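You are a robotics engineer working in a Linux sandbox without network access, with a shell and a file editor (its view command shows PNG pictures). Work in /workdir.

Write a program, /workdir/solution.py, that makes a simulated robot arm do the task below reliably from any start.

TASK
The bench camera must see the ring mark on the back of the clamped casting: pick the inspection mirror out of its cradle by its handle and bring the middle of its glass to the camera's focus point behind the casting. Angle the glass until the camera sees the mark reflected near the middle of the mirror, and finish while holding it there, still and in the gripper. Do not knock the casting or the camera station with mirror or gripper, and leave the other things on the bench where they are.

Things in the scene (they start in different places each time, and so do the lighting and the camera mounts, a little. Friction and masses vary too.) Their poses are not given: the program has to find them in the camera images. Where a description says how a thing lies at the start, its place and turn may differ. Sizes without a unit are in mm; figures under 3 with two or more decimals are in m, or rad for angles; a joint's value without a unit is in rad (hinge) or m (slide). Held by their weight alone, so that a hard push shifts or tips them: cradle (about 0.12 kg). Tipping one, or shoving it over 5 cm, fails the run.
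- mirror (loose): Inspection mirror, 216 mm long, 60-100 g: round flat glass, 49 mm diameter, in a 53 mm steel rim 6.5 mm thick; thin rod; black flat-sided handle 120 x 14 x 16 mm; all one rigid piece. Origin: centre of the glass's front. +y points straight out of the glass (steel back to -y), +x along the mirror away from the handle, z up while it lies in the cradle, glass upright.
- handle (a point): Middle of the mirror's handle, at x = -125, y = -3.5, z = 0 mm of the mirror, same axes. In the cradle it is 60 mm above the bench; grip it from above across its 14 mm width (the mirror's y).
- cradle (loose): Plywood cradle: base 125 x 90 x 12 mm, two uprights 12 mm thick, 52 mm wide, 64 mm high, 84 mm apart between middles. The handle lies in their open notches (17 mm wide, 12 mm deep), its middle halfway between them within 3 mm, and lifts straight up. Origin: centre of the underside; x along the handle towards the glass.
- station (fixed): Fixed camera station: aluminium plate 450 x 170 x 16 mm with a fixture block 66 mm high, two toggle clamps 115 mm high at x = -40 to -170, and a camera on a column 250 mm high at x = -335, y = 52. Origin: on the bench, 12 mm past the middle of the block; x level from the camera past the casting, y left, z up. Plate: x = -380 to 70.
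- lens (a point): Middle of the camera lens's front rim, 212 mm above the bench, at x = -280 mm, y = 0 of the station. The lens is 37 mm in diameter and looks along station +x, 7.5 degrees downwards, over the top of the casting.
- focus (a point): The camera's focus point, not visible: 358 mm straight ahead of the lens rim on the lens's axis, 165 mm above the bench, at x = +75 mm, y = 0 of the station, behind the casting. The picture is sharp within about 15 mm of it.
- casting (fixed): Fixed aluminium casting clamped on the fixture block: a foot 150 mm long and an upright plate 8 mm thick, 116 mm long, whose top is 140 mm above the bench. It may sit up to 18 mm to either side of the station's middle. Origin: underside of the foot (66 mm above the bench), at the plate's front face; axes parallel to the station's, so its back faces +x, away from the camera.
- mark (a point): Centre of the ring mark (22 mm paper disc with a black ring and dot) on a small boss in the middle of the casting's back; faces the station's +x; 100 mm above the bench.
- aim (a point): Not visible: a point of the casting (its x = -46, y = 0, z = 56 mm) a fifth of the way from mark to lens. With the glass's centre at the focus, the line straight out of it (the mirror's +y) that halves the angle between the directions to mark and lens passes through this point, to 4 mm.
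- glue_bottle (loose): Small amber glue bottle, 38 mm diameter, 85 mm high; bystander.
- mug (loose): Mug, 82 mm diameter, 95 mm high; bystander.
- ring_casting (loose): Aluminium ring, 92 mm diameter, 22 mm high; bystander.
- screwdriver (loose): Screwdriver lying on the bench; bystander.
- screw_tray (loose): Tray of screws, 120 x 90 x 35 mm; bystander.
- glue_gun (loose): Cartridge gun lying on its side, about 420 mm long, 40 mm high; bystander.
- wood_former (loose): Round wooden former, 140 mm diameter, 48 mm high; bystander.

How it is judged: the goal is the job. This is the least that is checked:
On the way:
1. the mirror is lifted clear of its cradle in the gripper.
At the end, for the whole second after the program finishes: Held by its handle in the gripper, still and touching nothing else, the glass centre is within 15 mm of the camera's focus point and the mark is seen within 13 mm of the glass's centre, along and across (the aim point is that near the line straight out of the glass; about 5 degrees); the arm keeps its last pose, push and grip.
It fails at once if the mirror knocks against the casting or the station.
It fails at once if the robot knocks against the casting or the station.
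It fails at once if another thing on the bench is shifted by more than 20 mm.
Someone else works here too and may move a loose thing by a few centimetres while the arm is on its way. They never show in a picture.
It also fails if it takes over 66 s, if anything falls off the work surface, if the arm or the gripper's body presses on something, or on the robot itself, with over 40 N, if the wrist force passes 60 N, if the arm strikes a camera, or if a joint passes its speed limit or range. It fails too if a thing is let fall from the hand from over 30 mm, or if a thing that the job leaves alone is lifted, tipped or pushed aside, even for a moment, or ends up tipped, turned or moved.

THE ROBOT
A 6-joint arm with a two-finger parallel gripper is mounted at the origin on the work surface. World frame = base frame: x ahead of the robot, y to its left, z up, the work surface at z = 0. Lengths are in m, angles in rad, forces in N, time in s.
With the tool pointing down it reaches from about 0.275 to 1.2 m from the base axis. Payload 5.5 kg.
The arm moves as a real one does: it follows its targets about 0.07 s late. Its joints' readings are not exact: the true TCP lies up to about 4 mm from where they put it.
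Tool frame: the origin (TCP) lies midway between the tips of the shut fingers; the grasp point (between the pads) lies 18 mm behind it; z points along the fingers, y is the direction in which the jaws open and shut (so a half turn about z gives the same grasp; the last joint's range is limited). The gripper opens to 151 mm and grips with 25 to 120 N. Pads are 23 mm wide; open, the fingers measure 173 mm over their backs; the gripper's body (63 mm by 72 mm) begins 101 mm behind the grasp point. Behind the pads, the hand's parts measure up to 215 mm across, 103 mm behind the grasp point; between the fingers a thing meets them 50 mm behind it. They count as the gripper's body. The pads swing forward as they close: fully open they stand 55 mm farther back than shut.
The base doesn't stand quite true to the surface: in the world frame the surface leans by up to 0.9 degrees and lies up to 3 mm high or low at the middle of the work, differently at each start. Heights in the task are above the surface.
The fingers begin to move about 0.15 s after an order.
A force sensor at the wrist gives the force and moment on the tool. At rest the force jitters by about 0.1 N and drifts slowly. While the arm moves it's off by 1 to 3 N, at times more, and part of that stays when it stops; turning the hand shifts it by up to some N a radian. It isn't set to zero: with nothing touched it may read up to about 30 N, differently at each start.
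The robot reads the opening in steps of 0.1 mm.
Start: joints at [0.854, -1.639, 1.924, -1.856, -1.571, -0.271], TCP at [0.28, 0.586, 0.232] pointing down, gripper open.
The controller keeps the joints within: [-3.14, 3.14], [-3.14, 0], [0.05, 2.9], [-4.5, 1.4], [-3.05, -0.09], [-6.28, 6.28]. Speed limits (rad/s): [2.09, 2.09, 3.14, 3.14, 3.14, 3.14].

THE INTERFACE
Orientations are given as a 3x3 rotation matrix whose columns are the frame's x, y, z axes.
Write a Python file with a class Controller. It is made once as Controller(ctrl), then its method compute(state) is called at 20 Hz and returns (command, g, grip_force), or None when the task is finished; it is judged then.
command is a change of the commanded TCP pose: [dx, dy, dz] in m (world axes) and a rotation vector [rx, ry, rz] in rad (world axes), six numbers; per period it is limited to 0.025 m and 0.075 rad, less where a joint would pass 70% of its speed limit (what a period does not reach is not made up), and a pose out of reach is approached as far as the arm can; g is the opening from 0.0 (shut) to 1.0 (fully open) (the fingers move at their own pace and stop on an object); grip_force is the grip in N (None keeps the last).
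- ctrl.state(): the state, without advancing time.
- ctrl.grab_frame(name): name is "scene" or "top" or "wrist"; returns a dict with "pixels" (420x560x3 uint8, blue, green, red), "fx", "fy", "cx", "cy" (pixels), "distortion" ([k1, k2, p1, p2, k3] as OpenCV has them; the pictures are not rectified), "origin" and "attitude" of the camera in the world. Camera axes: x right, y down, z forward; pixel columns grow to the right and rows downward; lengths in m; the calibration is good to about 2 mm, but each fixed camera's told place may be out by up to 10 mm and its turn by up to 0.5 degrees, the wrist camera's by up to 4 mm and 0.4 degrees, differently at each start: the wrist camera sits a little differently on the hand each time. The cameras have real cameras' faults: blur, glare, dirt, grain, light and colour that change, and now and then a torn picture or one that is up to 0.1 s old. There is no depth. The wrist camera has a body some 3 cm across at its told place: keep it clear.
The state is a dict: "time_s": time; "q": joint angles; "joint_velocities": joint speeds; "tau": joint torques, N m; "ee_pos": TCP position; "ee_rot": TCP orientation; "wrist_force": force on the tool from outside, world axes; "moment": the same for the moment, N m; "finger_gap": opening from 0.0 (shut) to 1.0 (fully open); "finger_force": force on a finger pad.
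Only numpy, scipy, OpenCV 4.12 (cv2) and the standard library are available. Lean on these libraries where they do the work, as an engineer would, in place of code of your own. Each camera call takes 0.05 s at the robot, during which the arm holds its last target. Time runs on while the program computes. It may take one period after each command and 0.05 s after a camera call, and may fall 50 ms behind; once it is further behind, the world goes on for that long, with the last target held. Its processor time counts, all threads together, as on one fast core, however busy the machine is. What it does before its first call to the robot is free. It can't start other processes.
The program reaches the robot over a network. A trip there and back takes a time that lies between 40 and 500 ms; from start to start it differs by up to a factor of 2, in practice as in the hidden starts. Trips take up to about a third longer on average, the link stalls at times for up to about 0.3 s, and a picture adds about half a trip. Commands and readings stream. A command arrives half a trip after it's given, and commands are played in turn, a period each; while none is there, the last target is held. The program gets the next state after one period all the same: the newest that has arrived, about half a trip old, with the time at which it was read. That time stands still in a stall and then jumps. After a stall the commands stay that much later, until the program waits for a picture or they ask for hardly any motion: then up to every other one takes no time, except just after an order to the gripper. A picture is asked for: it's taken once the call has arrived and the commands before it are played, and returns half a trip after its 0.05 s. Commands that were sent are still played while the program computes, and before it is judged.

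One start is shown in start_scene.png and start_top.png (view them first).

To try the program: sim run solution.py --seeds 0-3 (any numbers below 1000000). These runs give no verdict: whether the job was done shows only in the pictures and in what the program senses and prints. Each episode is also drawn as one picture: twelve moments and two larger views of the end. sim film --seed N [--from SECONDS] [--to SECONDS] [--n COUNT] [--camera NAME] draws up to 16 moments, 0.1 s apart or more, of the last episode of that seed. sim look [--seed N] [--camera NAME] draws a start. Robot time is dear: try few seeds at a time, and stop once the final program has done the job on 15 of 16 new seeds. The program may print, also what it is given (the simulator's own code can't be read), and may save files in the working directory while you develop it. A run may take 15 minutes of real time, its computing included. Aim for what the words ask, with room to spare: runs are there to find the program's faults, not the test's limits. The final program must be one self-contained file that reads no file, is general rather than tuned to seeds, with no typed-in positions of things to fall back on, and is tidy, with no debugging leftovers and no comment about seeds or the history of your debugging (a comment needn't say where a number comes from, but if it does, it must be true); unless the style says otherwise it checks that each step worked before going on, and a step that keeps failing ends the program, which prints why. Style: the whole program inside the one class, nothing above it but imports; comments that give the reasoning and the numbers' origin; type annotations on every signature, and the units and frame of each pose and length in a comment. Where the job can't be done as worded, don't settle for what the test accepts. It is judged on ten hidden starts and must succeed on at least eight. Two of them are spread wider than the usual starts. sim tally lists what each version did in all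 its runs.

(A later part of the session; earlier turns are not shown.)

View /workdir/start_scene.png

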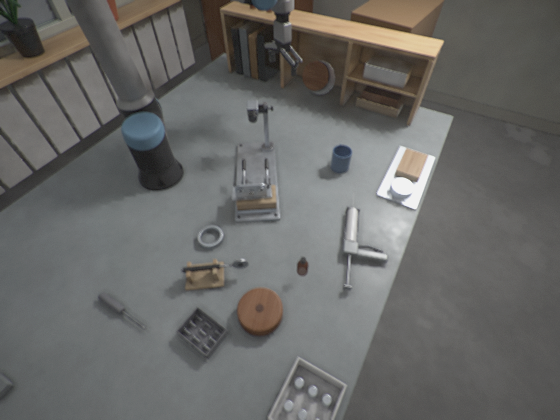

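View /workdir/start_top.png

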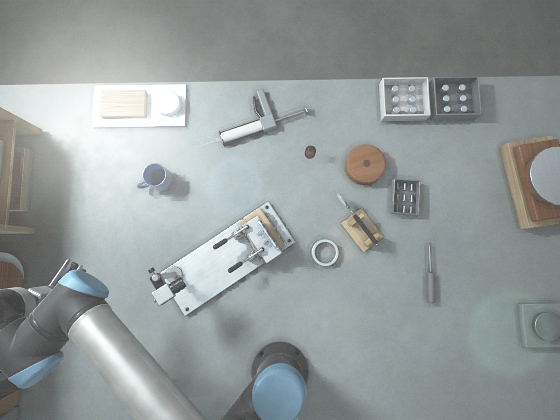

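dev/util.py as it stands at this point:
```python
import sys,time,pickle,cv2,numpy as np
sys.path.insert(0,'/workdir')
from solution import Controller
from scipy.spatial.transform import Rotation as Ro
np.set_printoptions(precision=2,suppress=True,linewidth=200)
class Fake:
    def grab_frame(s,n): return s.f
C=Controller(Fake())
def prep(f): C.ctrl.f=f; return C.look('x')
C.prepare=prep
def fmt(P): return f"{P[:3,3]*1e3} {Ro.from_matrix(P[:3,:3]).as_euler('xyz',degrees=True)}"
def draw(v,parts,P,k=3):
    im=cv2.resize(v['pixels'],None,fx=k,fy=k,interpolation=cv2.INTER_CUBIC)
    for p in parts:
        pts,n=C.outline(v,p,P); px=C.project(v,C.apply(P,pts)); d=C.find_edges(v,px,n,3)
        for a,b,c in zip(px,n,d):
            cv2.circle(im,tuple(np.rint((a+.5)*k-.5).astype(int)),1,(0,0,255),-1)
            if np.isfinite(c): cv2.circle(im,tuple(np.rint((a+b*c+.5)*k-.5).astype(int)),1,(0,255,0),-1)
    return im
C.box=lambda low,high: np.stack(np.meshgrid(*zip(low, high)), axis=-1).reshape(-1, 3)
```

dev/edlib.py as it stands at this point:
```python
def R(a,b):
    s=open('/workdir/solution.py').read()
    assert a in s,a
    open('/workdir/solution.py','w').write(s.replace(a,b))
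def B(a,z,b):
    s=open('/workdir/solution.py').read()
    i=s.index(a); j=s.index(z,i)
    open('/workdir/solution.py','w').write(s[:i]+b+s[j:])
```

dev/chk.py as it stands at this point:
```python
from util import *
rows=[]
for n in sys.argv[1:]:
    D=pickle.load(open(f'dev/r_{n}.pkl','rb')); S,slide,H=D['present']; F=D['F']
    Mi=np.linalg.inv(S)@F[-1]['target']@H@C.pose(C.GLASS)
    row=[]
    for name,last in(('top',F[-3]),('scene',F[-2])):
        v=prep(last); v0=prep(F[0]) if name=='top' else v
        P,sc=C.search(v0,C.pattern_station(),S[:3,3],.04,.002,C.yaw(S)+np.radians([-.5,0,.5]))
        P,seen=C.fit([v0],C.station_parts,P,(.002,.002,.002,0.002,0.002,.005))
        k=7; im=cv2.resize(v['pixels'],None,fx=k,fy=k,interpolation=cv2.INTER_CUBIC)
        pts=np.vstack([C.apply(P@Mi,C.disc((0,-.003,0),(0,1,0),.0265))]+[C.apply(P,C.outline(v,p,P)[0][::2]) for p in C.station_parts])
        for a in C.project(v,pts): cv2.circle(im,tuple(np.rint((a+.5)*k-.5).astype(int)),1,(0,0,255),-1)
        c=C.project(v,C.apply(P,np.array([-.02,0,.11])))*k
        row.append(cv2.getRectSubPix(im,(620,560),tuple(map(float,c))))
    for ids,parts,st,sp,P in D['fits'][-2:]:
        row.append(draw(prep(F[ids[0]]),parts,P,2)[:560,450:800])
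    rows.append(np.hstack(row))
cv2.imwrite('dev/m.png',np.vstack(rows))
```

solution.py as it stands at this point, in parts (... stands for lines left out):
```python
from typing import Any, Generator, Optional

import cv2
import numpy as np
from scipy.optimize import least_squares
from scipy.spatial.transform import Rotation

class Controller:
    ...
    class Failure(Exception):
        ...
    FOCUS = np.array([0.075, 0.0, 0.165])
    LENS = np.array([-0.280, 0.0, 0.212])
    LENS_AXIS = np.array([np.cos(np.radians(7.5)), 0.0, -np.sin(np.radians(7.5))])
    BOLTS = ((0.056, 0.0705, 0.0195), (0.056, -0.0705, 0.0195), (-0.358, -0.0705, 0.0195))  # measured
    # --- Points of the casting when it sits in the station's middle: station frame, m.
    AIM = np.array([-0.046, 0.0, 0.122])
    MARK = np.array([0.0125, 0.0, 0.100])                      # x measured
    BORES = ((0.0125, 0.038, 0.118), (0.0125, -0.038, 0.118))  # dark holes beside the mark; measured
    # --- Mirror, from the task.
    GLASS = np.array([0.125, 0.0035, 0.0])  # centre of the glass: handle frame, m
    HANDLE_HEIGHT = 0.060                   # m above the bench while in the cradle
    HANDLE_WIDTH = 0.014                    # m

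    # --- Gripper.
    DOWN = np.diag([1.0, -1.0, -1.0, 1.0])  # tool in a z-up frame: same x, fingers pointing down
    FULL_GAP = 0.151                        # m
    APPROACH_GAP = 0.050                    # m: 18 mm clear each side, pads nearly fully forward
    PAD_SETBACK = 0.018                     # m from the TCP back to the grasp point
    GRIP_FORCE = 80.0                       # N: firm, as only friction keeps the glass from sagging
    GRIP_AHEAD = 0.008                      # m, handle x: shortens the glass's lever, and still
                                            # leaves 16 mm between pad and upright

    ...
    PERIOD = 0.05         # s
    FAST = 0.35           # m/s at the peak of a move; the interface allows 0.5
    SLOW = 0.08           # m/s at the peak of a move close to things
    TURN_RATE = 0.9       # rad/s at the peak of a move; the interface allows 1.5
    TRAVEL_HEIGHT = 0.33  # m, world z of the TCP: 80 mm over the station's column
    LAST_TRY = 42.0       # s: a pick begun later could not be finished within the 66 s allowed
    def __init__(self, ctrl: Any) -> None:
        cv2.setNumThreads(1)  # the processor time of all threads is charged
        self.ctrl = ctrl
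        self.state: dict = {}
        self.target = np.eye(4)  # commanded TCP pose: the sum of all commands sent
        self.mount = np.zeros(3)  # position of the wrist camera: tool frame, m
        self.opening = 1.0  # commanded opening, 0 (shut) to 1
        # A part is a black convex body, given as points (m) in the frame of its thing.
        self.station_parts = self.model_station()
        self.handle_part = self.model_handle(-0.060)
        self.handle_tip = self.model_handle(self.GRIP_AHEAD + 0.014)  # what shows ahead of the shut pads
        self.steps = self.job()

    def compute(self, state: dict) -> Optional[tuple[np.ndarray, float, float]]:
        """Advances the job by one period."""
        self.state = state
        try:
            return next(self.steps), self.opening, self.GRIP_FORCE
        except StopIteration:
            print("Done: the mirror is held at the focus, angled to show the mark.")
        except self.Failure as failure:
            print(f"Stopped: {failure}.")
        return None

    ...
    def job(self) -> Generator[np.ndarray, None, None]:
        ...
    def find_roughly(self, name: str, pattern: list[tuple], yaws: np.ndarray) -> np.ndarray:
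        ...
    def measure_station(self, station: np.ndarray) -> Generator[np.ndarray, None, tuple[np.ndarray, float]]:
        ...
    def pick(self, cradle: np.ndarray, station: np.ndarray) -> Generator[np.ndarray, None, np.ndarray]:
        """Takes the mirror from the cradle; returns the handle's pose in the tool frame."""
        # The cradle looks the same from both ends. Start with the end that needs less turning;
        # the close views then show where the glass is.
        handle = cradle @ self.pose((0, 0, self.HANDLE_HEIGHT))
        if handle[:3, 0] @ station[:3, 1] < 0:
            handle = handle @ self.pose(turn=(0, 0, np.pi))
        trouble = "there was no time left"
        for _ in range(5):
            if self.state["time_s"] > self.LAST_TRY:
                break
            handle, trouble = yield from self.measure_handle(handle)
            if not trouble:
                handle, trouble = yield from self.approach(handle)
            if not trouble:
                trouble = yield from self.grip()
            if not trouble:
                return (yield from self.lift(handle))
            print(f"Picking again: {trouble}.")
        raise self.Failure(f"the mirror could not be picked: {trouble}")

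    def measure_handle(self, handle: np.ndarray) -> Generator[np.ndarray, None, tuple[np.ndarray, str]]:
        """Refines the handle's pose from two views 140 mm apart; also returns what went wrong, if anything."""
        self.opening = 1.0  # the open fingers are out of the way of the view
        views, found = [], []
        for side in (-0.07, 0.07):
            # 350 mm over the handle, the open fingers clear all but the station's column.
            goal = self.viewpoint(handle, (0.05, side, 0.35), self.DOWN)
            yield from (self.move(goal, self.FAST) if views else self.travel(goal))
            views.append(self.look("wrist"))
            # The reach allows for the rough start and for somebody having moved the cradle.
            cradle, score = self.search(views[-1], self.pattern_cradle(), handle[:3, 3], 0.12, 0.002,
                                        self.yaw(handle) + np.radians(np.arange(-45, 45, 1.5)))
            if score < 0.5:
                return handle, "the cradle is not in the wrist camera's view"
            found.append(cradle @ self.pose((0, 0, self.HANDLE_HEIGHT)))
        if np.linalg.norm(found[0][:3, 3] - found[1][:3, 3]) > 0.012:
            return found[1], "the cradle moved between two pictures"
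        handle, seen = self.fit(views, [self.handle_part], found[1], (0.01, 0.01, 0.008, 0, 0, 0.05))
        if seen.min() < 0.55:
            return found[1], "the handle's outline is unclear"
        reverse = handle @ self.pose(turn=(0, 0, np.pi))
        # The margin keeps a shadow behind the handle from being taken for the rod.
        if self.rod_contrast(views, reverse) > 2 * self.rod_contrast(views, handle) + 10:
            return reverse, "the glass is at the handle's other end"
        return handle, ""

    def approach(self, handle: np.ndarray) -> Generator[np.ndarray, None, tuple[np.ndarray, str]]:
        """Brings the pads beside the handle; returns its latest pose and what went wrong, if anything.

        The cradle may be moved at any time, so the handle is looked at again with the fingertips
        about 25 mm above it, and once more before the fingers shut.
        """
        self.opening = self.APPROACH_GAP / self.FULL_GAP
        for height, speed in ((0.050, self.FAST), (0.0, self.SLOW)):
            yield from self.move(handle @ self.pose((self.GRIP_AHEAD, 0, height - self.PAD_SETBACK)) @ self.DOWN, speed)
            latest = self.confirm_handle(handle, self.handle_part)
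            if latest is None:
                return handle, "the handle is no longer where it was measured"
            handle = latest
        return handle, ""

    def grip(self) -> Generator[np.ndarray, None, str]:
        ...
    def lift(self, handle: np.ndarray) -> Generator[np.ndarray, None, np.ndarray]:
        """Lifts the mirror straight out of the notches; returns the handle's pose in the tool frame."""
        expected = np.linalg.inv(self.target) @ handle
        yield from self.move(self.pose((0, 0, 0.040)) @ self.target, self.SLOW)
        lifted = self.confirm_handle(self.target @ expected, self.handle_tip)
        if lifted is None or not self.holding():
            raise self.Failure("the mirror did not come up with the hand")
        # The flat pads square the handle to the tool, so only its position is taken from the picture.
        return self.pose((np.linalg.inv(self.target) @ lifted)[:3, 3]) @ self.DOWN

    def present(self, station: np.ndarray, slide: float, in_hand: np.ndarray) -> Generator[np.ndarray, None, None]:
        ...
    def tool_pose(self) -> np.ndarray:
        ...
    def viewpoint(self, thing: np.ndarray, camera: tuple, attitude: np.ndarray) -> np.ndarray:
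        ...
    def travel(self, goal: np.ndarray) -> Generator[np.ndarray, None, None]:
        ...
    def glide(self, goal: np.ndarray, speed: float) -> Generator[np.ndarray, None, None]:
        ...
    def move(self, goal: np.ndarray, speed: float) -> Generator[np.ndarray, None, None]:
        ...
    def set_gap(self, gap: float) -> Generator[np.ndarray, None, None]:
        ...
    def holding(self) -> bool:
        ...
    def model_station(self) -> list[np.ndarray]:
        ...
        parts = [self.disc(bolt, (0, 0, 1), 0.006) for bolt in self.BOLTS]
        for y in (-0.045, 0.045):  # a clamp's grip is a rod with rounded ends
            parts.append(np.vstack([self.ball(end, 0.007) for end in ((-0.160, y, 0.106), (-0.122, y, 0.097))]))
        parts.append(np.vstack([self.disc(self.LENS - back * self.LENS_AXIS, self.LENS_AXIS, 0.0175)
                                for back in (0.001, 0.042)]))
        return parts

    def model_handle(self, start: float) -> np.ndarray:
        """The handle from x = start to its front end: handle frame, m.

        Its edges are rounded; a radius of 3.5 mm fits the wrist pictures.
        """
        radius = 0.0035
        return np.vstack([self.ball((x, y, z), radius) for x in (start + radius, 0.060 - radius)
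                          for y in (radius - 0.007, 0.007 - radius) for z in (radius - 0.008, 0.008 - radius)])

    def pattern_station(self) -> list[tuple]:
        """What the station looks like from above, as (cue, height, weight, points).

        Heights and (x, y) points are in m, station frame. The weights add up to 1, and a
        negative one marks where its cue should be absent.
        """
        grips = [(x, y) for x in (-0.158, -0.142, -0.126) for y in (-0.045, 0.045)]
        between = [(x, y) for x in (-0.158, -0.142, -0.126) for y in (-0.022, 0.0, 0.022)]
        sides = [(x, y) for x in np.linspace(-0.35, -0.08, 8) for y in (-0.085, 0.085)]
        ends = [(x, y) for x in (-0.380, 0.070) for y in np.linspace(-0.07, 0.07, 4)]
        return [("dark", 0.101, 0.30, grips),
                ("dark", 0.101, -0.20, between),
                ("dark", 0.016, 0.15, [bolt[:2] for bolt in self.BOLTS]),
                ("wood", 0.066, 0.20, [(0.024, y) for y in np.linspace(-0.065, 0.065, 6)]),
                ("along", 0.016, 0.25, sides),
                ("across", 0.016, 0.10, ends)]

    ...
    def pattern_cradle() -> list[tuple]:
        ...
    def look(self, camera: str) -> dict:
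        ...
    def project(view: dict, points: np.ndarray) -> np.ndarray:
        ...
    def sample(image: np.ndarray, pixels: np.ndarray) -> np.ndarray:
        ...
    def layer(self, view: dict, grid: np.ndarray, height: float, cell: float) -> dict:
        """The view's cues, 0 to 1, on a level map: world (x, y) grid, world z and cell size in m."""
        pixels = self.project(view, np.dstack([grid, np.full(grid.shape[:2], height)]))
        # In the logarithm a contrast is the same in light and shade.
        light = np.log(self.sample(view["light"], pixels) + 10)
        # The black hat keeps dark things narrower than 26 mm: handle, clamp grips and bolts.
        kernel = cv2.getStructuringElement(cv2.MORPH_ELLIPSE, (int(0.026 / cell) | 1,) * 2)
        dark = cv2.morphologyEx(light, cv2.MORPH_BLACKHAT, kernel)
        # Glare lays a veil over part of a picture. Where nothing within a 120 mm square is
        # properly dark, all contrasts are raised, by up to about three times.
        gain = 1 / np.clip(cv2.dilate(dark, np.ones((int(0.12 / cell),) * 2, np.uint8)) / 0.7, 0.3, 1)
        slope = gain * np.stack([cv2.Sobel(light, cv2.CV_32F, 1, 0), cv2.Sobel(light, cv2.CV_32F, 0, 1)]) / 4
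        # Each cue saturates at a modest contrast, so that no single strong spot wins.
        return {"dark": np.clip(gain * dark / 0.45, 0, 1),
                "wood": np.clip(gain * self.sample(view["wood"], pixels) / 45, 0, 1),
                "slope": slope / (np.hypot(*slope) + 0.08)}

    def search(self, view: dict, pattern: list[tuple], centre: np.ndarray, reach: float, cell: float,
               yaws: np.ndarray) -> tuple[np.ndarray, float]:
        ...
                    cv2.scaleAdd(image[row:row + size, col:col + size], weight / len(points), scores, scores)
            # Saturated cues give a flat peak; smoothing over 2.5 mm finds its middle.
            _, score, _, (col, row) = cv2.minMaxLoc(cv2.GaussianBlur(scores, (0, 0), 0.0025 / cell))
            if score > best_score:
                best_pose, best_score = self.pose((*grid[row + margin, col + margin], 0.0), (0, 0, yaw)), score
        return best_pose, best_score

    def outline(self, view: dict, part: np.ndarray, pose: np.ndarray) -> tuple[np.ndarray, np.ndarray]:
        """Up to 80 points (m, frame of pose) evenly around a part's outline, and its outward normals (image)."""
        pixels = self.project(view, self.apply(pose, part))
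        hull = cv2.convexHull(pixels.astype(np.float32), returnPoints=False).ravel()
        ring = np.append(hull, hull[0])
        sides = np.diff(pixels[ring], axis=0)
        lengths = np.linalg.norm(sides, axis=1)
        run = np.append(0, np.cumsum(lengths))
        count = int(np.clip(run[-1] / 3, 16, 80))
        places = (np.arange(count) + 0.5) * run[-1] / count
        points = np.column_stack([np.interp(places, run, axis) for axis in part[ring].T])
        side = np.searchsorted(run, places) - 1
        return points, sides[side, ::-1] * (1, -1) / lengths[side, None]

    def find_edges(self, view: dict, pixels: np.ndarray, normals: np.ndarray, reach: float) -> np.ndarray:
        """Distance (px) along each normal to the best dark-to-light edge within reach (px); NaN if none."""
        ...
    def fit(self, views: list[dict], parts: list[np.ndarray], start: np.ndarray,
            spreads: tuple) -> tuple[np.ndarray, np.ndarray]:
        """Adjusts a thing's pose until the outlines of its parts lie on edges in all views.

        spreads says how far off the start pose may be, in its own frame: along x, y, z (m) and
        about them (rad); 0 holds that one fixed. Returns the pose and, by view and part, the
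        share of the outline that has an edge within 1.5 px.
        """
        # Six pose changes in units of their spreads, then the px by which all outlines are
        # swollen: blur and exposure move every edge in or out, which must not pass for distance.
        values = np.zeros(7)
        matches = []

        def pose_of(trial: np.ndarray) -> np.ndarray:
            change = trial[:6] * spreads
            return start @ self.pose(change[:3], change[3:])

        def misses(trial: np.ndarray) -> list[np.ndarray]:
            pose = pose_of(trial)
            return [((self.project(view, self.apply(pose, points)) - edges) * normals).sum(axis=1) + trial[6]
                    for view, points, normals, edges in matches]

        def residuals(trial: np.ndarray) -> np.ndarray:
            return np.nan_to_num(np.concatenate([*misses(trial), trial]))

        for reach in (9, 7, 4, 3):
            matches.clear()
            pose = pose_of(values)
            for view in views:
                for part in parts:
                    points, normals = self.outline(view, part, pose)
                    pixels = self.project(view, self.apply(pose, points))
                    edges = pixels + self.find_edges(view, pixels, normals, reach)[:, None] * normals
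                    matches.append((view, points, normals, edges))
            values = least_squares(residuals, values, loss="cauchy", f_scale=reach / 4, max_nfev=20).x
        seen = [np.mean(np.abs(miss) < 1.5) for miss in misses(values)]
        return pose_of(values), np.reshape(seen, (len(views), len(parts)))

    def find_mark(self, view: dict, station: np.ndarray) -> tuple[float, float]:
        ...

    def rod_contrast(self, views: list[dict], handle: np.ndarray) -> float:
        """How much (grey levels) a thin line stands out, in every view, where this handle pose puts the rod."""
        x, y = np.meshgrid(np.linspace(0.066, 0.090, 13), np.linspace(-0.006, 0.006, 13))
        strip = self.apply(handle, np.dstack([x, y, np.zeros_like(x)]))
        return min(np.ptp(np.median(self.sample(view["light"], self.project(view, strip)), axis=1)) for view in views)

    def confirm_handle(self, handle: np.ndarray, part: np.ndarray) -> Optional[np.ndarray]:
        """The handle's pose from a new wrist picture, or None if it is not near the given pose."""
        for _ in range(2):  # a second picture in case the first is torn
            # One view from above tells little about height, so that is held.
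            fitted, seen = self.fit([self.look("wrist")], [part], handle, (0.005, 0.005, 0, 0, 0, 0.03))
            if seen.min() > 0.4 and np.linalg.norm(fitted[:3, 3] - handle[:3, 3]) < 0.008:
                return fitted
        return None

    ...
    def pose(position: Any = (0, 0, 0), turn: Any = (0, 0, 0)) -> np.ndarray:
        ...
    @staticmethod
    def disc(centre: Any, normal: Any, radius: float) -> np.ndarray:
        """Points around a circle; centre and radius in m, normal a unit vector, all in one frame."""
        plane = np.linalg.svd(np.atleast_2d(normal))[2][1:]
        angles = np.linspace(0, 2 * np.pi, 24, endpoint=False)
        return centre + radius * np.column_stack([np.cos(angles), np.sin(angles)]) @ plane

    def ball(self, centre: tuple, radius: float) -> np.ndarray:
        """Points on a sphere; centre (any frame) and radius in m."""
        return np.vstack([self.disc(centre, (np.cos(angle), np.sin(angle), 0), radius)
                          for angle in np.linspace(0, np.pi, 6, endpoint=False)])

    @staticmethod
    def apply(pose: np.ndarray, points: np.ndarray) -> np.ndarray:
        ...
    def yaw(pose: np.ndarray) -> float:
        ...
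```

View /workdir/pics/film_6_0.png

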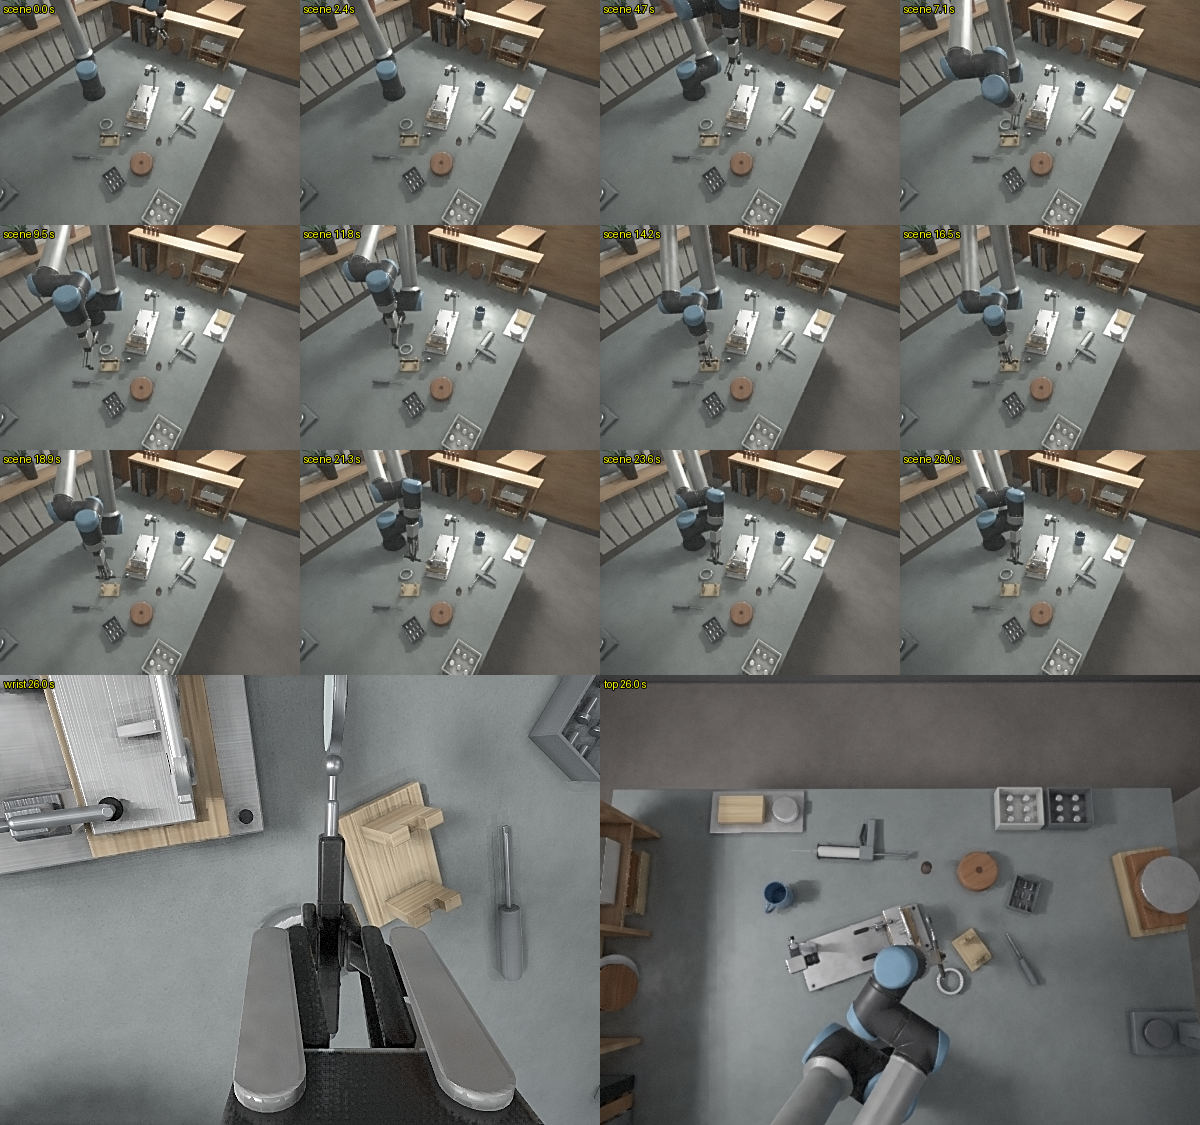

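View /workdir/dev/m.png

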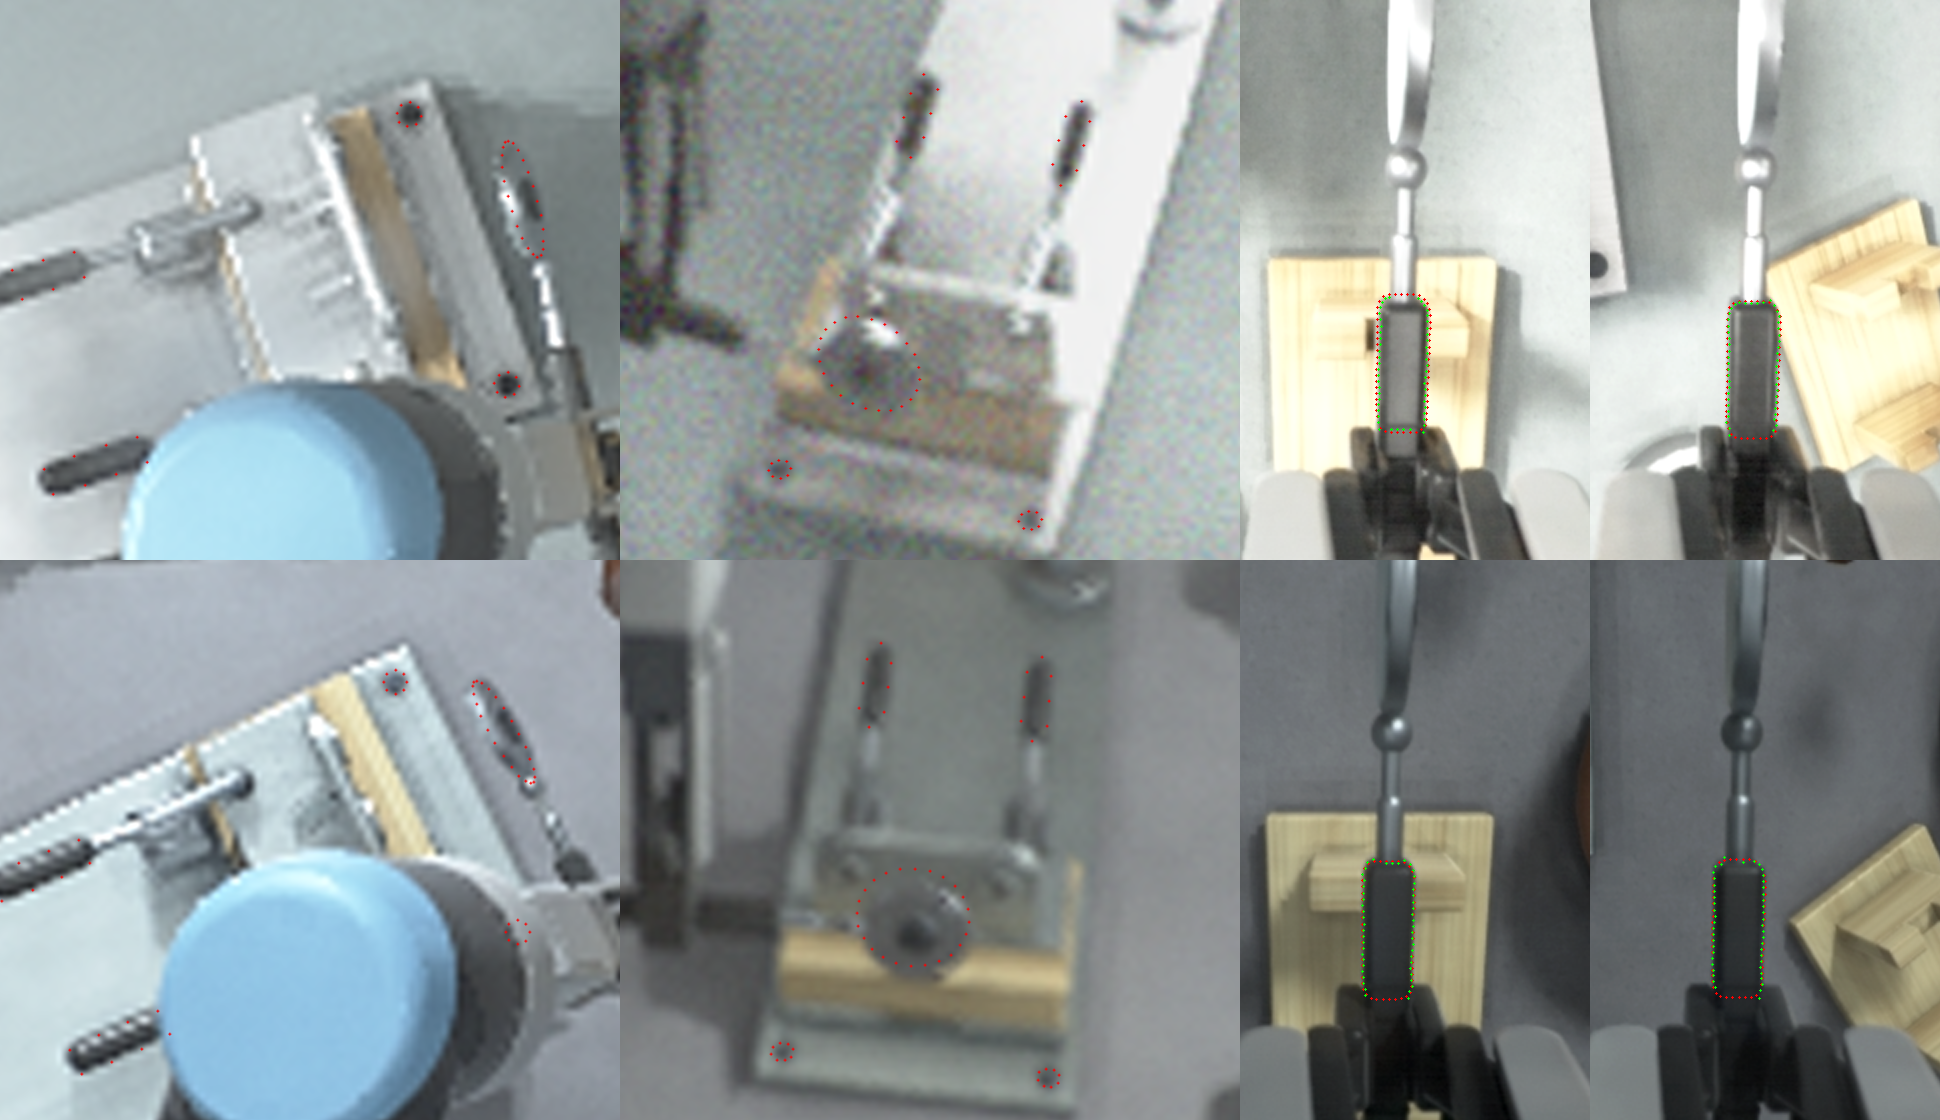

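```bash
cd /workdir; cat > dev/t4.py <<'E'
from util import *
F=pickle.load(open('dev/f1.pkl','rb'))[0]
for n,ex in((474102,F[3:]),(141919,[])):
    D=pickle.load(open(f'dev/r_{n}.pkl','rb')); P=D['fits'][1][-1]; S=D['fits'][0][-1]; Pi=np.linalg.inv(P)
    for f in ex+D['F'][2:8]:
        v=prep(f); c=C.apply(Pi,v['origin'])
        Q,seen=C.fit([v],[C.handle_part],P,(.002,.01,0,0,0,0))
        w={**v,'light':np.clip(120-v['wood'],1,255)}
        Qb,sb=C.fit([w],[C.box((-.0625,-.045,-.06),(.0625,.045,-.048))],P,(.01,.01,0,0,0,.02))
        Qs,ss=C.fit([v],C.station_parts[:2],S,(.01,.01,0,0,0,0))
        print('cam',c*1e3,'slope %.2f'%(c[1]/c[2]),'handle',C.apply(Pi,Q[:3,3])[:2]*1e3,seen.ravel(),'base',C.apply(Pi,Qb[:3,3])[:2]*1e3,sb.ravel(),'bolts',C.apply(np.linalg.inv(S),Qs[:3,3])[:2]*1e3,ss.ravel())
    print()
E
python3 dev/t4.py
```

```text
cam [291.75 266.62 486.29] slope 0.55 handle [2.51 4.26] [0.78] base [0.57 4.58] [0.68] bolts [0.5  0.37] [1. 1.]
cam [237.17 146.95 406.29] slope 0.36 handle [1.7  2.18] [0.89] base [-0.77  3.03] [0.75] bolts [ 0.82 -0.06] [1. 1.]
cam [182.8  -45.53 356.28] slope -0.13 handle [0.84 0.36] [0.62] base [-1.04  0.94] [0.62] bolts [ 0.38 -0.15] [1. 1.]
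cam [159.59 -90.91 266.28] slope -0.34 handle [ 1.72 -0.79] [0.69] base [-1.53 -3.24] [0.31] bolts [ 0.66 -0.42] [1. 1.]
cam [113.6   14.4  379.22] slope 0.04 handle [-0.08  0.08] [0.9] base [-1.71  1.32] [0.72] bolts [0.83 0.17] [0. 1.]
cam [113.6   14.39 289.21] slope 0.05 handle [-0.97 -0.16] [0.86] base [-1.87  1.04] [0.62] bolts [ 0.57 -0.17] [0. 1.]
cam [103.6   14.69 249.21] slope 0.06 handle [-0.69 -0.3 ] [0.85] base [-1.58  0.68] [0.55] bolts [ 0.49 -0.08] [0. 1.]
cam [271.95 239.04 486.29] slope 0.49 handle [1.06 3.8 ] [0.82] base [0.52 4.28] [0.84] bolts [0.21 0.46] [0.94 1.  ]
cam [176.49 -52.05 356.28] slope -0.15 handle [-0.77  0.26] [0.72] base [-1.17  0.8 ] [0.65] bolts [ 0.48 -0.27] [1. 1.]
cam [ 56.09 -66.53 346.29] slope -0.19 handle [0.03 0.01] [0.93] base [-1.61  0.43] [0.84] bolts [-0.36  0.13] [0. 1.]
cam [ 54.41  73.48 346.3 ] slope 0.21 handle [ 0.11 -0.01] [0.99] base [-1.49  1.38] [0.74] bolts [1.25 0.93] [0. 1.]
cam [ 94.26  13.97 254.91] slope 0.05 handle [-0.3 -0.3] [0.84] base [-1.59  0.68] [0.59] bolts [0.43 0.2 ] [0. 1.]
cam [ 94.03  13.66 204.92] slope 0.07 handle [-0.98 -0.38] [0.72] base [-0.57 -0.47] [0.51] bolts [0.29 0.06] [0. 1.]

cam [387.33 185.33 486.63] slope 0.38 handle [4.72 1.93] [0.88] base [4.97 1.91] [0.71] bolts [ 0.13 -0.01] [1. 1.]
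cam [197.42 -71.72 356.61] slope -0.20 handle [-2.14 -0.84] [0.11] base [ 2.3  -0.07] [0.54] bolts [ 0.68 -0.54] [0.81 1.  ]
cam [ 67.64 -50.83 346.63] slope -0.15 handle [-0.11  0.01] [1.] base [ 0.83 -0.31] [0.85] bolts [-0.  0.] [0. 0.]
cam [ 65.1   89.16 346.64] slope 0.26 handle [0.1 0. ] [0.97] base [1.08 0.44] [0.86] bolts [-0.  0.] [0. 0.]
cam [ 94.26  13.97 254.9 ] slope 0.05 handle [0.33 0.16] [0.84] base [1.27 0.44] [0.65] bolts [-0.  0.] [0. 0.]
cam [ 94.59  14.13 204.9 ] slope 0.07 handle [0.18 0.2 ] [0.8] base [1.1  0.68] [0.57] bolts [-0.  0.] [0. 0.]
```

```bash
cd /workdir; cat > dev/ed.py <<'E'
from edlib import *
B("        self.handle_part = self.model_handle","        self.steps","        self.handle_part = self.model_handle()\n")
B("    def model_handle","    def pattern_station",'''    def model_handle(self) -> np.ndarray:
        """The handle: handle frame, m. Its edges are rounded; a radius of 3.5 mm fits the wrist pictures."""
        radius = 0.0035
        corner = np.array([0.060, 0.007, 0.008]) - radius
        return np.vstack([self.ball(corner * signs, radius) for signs in product((-1, 1), repeat=3)])

''')
R("from typing","from itertools import product\nfrom typing")
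R("def ball(self, centre: tuple","def ball(self, centre: Any")
R("""    HANDLE_WIDTH = 0.014                    # m
""","""    HANDLE_WIDTH = 0.014                    # m
    # Stretches of handle x (m) where its outline is masked: by the cradle's uprights, or by the shut fingers.
    BY_UPRIGHTS = ((-0.053, -0.031), (0.031, 0.053))
    BY_FINGERS = ((-0.070, 0.025),)
""")
B("    def measure_handle","        reverse = handle",'''    def measure_handle(self, handle: np.ndarray,
                       station: np.ndarray) -> Generator[np.ndarray, None, tuple[np.ndarray, str]]:
        """Refines the handle's pose from two views; also returns what went wrong, if anything.

        The views are 300 mm apart, so that 1 mm of error in the arm's readings costs about 1 mm of height.
        """
        self.opening = 1.0  # the open fingers are out of the way of the view
        views, found = [], []
        for side in (0.15, -0.15):
            # With the camera 350 mm over the handle, the open fingers are 100 mm over the casting.
            goal = self.viewpoint(handle, (0.035, side, 0.35), self.DOWN)
            yield from (self.move(goal, self.FAST) if views else self.travel(goal))
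            views.append(self.look("wrist"))
            # The reach allows for the rough start and for somebody having moved the cradle.
            cradle, score = self.search(views[-1], self.pattern_cradle(), handle[:3, 3], 0.12, 0.002,
                                        self.yaw(handle) + np.radians(np.arange(-45, 45, 1.5)))
            if score < 0.5:
                return handle, "the cradle is not in the wrist camera's view"
            found.append(self.handle_over(cradle, station))
        if np.linalg.norm(found[0][:3, 3] - found[1][:3, 3]) > 0.016:
            return found[1], "the cradle moved between two pictures"
        midway = self.pose((found[0][:3, 3] - found[1][:3, 3]) / 2) @ found[1]
        handle, seen = self.fit(views, [self.handle_part], midway, (0.01, 0.01, 0.004, 0, 0, 0.05), self.BY_UPRIGHTS)
        if seen.min() < 0.55 or abs(handle[2, 3] - midway[2, 3]) > 0.009:
            return found[1], "the handle's outline is unclear"
''')
R("self.measure_handle(handle)","self.measure_handle(handle, station)")
R("handle = cradle @ self.pose((0, 0, self.HANDLE_HEIGHT))","handle = self.handle_over(cradle, station)")
R("    def approach(",'''    def handle_over(self, cradle: np.ndarray, station: np.ndarray) -> np.ndarray:
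        """The handle's pose for a cradle's place and yaw. The station's pose gives the bench's height and lean."""
        local = np.linalg.inv(station) @ cradle
        return station @ self.pose((*local[:2, 3], self.HANDLE_HEIGHT), (0, 0, self.yaw(local)))

    def approach(''')
R("self.confirm_handle(handle, self.handle_part)","self.confirm_handle(handle, self.BY_UPRIGHTS)")
R("self.handle_tip","self.BY_FINGERS")
R("def confirm_handle(self, handle: np.ndarray, part: np.ndarray)","def confirm_handle(self, handle: np.ndarray, masked: tuple)")
R("[part], handle, (0.005, 0.005, 0, 0, 0, 0.03))","[self.handle_part], handle,\n                                    (0.005, 0.005, 0, 0, 0, 0.03), masked)")
R("            spreads: tuple) ->","            spreads: tuple, masked: tuple = ()) ->")
R("""0 holds that one fixed. Returns the pose and, by view and part, the
        share of the outline that has an edge within 1.5 px.""","""0 holds that one fixed. masked lists stretches of its x (m) to leave out.
        Returns the pose and, by view and part, the share of the outline that has an edge within 1.5 px.""")
R("self.outline(view, part, pose)","self.outline(view, part, pose, masked)")
B("    def outline","        pixels = self.project",'''    def outline(self, view: dict, part: np.ndarray, pose: np.ndarray,
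                masked: tuple = ()) -> tuple[np.ndarray, np.ndarray]:
        """Points (m, frame of pose) about every 2 px around a part's outline, and its outward normals (image)."""
''')
R("np.clip(run[-1] / 3, 16, 80)","np.clip(run[-1] / 2, 24, 240)")
R("""        side = np.searchsorted(run, places) - 1
""","""        side = np.searchsorted(run, places) - 1
        for low, high in masked:
            shown = (points[:, 0] < low) | (points[:, 0] > high)
            points, side = points[shown], side[shown]
""")
E
python3 dev/ed.py; sed -i 's/\*a\[1:\],r\[0\]/*a[1:4],r[0]/' dev/wrap.py; cat solution.py dev/wrap.py > dev/dbg.py; sim run dev/dbg.py --seeds 9-12 | tee dev/log; python3 dev/chk.py $(awk '/ file /{print $2}' dev/log)
```

View /workdir/dev/m.png

```text
seed 9: ran (25.73 s, 0.47 s of it while the program computed)
  peaks (forces smoothed over 0.04 s; joint_speed as a share of its limit): {'wrist_N': 17.4, 'joint_speed': 0.43}
  printed:
    0.0 search [624. 108.   0.] [  0.   0. -45.] 0.74
    0.0 search [ 392. -232.    0.] [ 0.  0. 40.] 0.79
    4.3 search [620.  98.   0.] [  0.    0.  -45.5] 0.75
    5.9 fit [617.8 100.6  -2.8] [  0.07   0.06 -45.63] [0.92 1.   0.92 1.   1.   0.84 0.79 1.   0.88 0.94 0.92 0.  ] d [-3.4  0.2 -2.8] [ 0.07  0.06 -0.13]
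    5.9 mark [14.5   0.89]
    9.9 search [ 388.  -244.1    0. ] [ 0.  0. 37.] 0.84
    11.8 search [ 386.  -238.1    0. ] [ 0.  0. 37.] 0.97
    11.8 fit [ 385.4 -241.9   64.3] [ 0.07 -0.07 37.18] [0.99 0.95] d [-1.7  0.4  7.7] [0.   0.   0.18]
    rod 2 rod 38 13.2 fit [ 384.5 -241.6   64.3] [ 0.07 -0.07 37.21] [0.99] d [-0.6  0.7 -0. ] [-0.    0.    0.03]
    14.7 fit [ 383.  -242.6   64.3] [ 0.07 -0.07 37.07] [0.89] d [-1.8  0.2  0. ] [ 0.    0.   -0.14]
    17.0 hold 9.59 81 [-7.67 -0.87  6.94] [1233.09  753.55   68.45]
    18.1 fit [ 386.5 -244.3  104.3] [ 0.07 -0.07 36.93] [0.91] d [ 1.7 -3.4  0. ] [ 0.    0.   -0.14]
    18.1 hold 9.45 81 [-5.11 -4.09 -7.76] [  -3.56 -185.39   82.84]
    18.1 inhand [ -8.    3.3 -18. ] [180.   0.   0.]
    21.7 hold 9.31 81 [-5.34 -3.73 -7.4 ] [890.94 569.15  68.35]
    23.2 fit [573.4 -33.7 163.2] [-19.39  -0.07  38.2 ] [0.95] d [-0.8  0.  -0. ] [-0.    0.   -0.02]
    23.2 hold 9.31 81 [-5.38 -3.74 -7.65] [908.32 608.08  71.79]
    Done: the mirror is held at the focus, angled to show the mark.
    file 482728
seed 10: ran (26.16 s, 0.5 s of it while the program computed)
  peaks (forces smoothed over 0.04 s; joint_speed as a share of its limit): {'wrist_N': 14.7, 'joint_speed': 0.38}
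  printed:
    0.0 search [616. 148.   0.] [  0.   0. -45.] 0.82
    0.0 search [ 428. -196.    0.] [ 0.  0. 50.] 0.96
    4.3 search [618. 142.   0.] [  0.    0.  -44.5] 0.72
    6.1 fit [614.3 146.2  -0.8] [  0.18   0.96 -44.85] [1.   1.   0.88 1.   1.   0.8  1.   1.   0.83 0.94 0.91 0.  ] d [-5.5  0.4 -0.8] [ 0.18  0.96 -0.35]
    6.1 mark [-13.5    0.89]
    9.9 search [ 430.5 -202.8    0. ] [ 0.  0. 50.] 0.96
    11.9 search [ 428.5 -200.8    0. ] [ 0.  0. 50.] 0.96
    11.9 fit [ 429.5 -202.2   60.8] [ 0.95 -0.25 49.73] [1. 1.] d [-0.1  0.8  4.7] [-0.    0.   -0.26]
    rod 5 rod 56 13.5 fit [ 429.4 -202.4   60.8] [ 0.95 -0.25 49.61] [0.98] d [-0.2 -0.1  0. ] [ 0.    0.   -0.12]
    15.1 fit [ 429.6 -202.4   60.8] [ 0.95 -0.25 49.73] [0.89] d [ 0.2 -0.1  0. ] [-0.    0.    0.12]
    17.4 hold 10.17 81 [ 1.39 18.25 21.29] [100.16 710.84 182.62]
    18.5 fit [ 428.1 -202.   100.8] [ 0.95 -0.25 49.44] [0.95] d [-0.7  1.3  0. ] [-0.    0.   -0.29]
    18.5 hold 10.02 81 [ 2.95 16.06  8.47] [-715.65  -14.51  199.73]
    18.5 inhand [ -8.5  -1.3 -18. ] [180.   0.   0.]
    22.1 hold 10.02 81 [ 3.09 15.79  8.2 ] [-46.88 961.67 101.71]
    23.6 fit [593.1  -8.2 163.5] [-18.53  -0.25  50.95] [1.] d [ 0.1 -0.3  0. ] [-0.    0.    0.08]
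    23.6 hold 10.02 81 [ 3.25 15.9   8.06] [-37.15 989.88 107.84]
    Done: the mirror is held at the focus, angled to show the mark.
    file 303938
seed 11: ran (26.72 s, 0.78 s of it while the program computed)
  peaks (forces smoothed over 0.04 s; joint_speed as a share of its limit): {'wrist_N': 12.78, 'joint_speed': 0.42}
  printed:
    0.0 search [ 724. -252.    0.] [   0.    0. -110.] 0.36
    0.0 search [588. 104.   0.] [  0.    0.  -67.5] 0.75
    0.0 search [ 572. -392.    0.] [ 0.  0. 60.] 0.87
    4.8 search [600. 104.   0.] [  0.    0.  -67.5] 0.81
    6.5 fit [599.4 106.1  -6.1] [  0.63  -0.71 -67.65] [0.92 1.   0.96 1.   1.   0.77 0.83 1.   0.83 0.94 0.96 0.  ] d [-2.1  0.2 -6.1] [ 0.63 -0.71 -0.15]
    6.5 mark [15.5   0.89]
    10.2 search [ 587.2 -401.6    0. ] [ 0.   0.  58.5] 0.92
    12.2 search [ 587.2 -401.6    0. ] [ 0.   0.  58.5] 0.97
    12.2 fit [ 584.6 -401.2   59.3] [-0.94 -0.11 57.51] [1.   0.97] d [-0.9  1.4  1.9] [ 0.    0.   -0.99]
    rod 4 rod 47 13.6 fit [ 583.2 -400.5   59.2] [-0.94 -0.11 57.4 ] [1.] d [-0.2  1.6  0. ] [ 0.    0.   -0.11]
    15.2 fit [ 582.6 -400.5   59.2] [-0.94 -0.11 57.5 ] [0.89] d [-0.3  0.5  0. ] [-0.    0.    0.11]
    17.5 hold 9.88 82 [-8.86  6.4   4.02] [682.16 584.58  65.21]
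    18.5 fit [ 586.1 -402.4   99.3] [-0.94 -0.1  57.85] [1.] d [ 0.2 -4.   0. ] [0.   0.   0.34]
    18.5 hold 9.88 81 [-7.38  4.72 -6.24] [-99.12  10.44 105.72]
    18.5 inhand [ -8.1   3.5 -18. ] [180.   0.   0.]
    22.7 hold 9.74 81 [-8.23  5.37 -6.27] [1088.85  410.88   97.86]
    24.2 fit [505.6   1.3 159.2] [-20.07  -0.94  15.14] [0.97] d [-0.3  0.7  0. ] [ 0.    0.   -0.69]
    24.2 hold 9.74 81 [-7.92  5.69 -6.61] [1097.94  409.32  107.56]
    Done: the mirror is held at the focus, angled to show the mark.
    file 720103
seed 12: ran (39.12 s, 0.53 s of it while the program computed)
  peaks (forces smoothed over 0.04 s; joint_speed as a share of its limit): {'wrist_N': 4.44, 'joint_speed': 0.39}
  printed:
    0.0 search [576. 252.   0.] [  0.    0.  -67.5] 0.82
    0.0 search [ 480. -328.    0.] [ 0.  0. 60.] 0.97
    4.1 search [580. 240.   0.] [  0.    0.  -67.5] 0.79
    6.1 fit [580.4 244.   -2. ] [  0.62  -0.05 -67.33] [1.   1.   0.92 1.   1.   0.52 0.96 1.   1.   0.94 0.94 0.  ] d [-3.5  1.9 -2. ] [ 0.62 -0.05  0.17]
    6.1 mark [-10.     0.85]
    10.6 search [ 485.4 -340.2    0. ] [ 0.   0.  58.5] 0.95
    12.7 search [ 481.4 -336.2    0. ] [ 0.   0.  58.5] 0.95
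    12.7 fit [ 479.6 -340.7   65.8] [-0.41 -0.48 58.82] [1. 1.] d [-3.6  1.5 10.9] [-0.    0.    0.31]
    Picking again: the handle's outline is unclear.
    16.3 search [ 484.9 -340.4    0. ] [ 0.    0.   58.51] 0.96
    18.5 search [ 480.9 -336.4    0. ] [ 0.    0.   58.51] 0.93
    18.5 fit [ 479.6 -340.7   65.7] [-0.41 -0.48 58.77] [0.98 1.  ] d [-3.1  1.1 10.8] [0.   0.   0.26]
    Picking again: the handle's outline is unclear.
    22.1 search [ 484.3 -340.6    0. ] [ 0.    0.   58.51] 0.96
    24.3 search [ 480.3 -336.6    0. ] [ 0.    0.   58.51] 0.93
    24.3 fit [ 479.6 -340.8   65.8] [-0.41 -0.48 58.83] [0.99 0.99] d [-2.7  0.7 10.9] [0.   0.   0.31]
    Picking again: the handle's outline is unclear.
    27.9 search [ 483.7 -340.8    0. ] [ 0.    0.   58.51] 0.96
    30.1 search [ 481.7 -336.8    0. ] [ 0.    0.   57.01] 0.92
    30.1 fit [ 479.6 -340.6   65.8] [-0.41 -0.48 58.77] [0.97 1.  ] d [-2.7  1.1 10.8] [0.   0.   1.75]
    Picking again: the handle's outline is unclear.
    33.8 search [ 485.1 -338.9    0. ] [ 0.    0.   58.52] 0.96
    36.0 search [ 481.1 -334.9    0. ] [ 0.    0.   58.52] 0.92
    36.0 fit [ 479.6 -340.8   65.8] [-0.41 -0.48 58.84] [0.98 0.99] d [-4.5  0.5 10.8] [0.   0.   0.32]
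    Picking again: the handle's outline is unclear.
    Stopped: the mirror could not be picked: the handle's outline is unclear.
    file 363345
seed 9 drawn, picture: /workdir/pics/film_10_9.png
seed 10 drawn, picture: /workdir/pics/film_10_10.png
seed 11 drawn, picture: /workdir/pics/film_10_11.png
seed 12 drawn, picture: /workdir/pics/film_10_12.png
4 run
Traceback (most recent call last):
  File "/workdir/dev/chk.py", line 4, in <module>
    D=pickle.load(open(f'dev/r_{n}.pkl','rb')); S,slide,H=D['present']; F=D['F']
                                                          ~^^^^^^^^^^^
KeyError: 'present'
```

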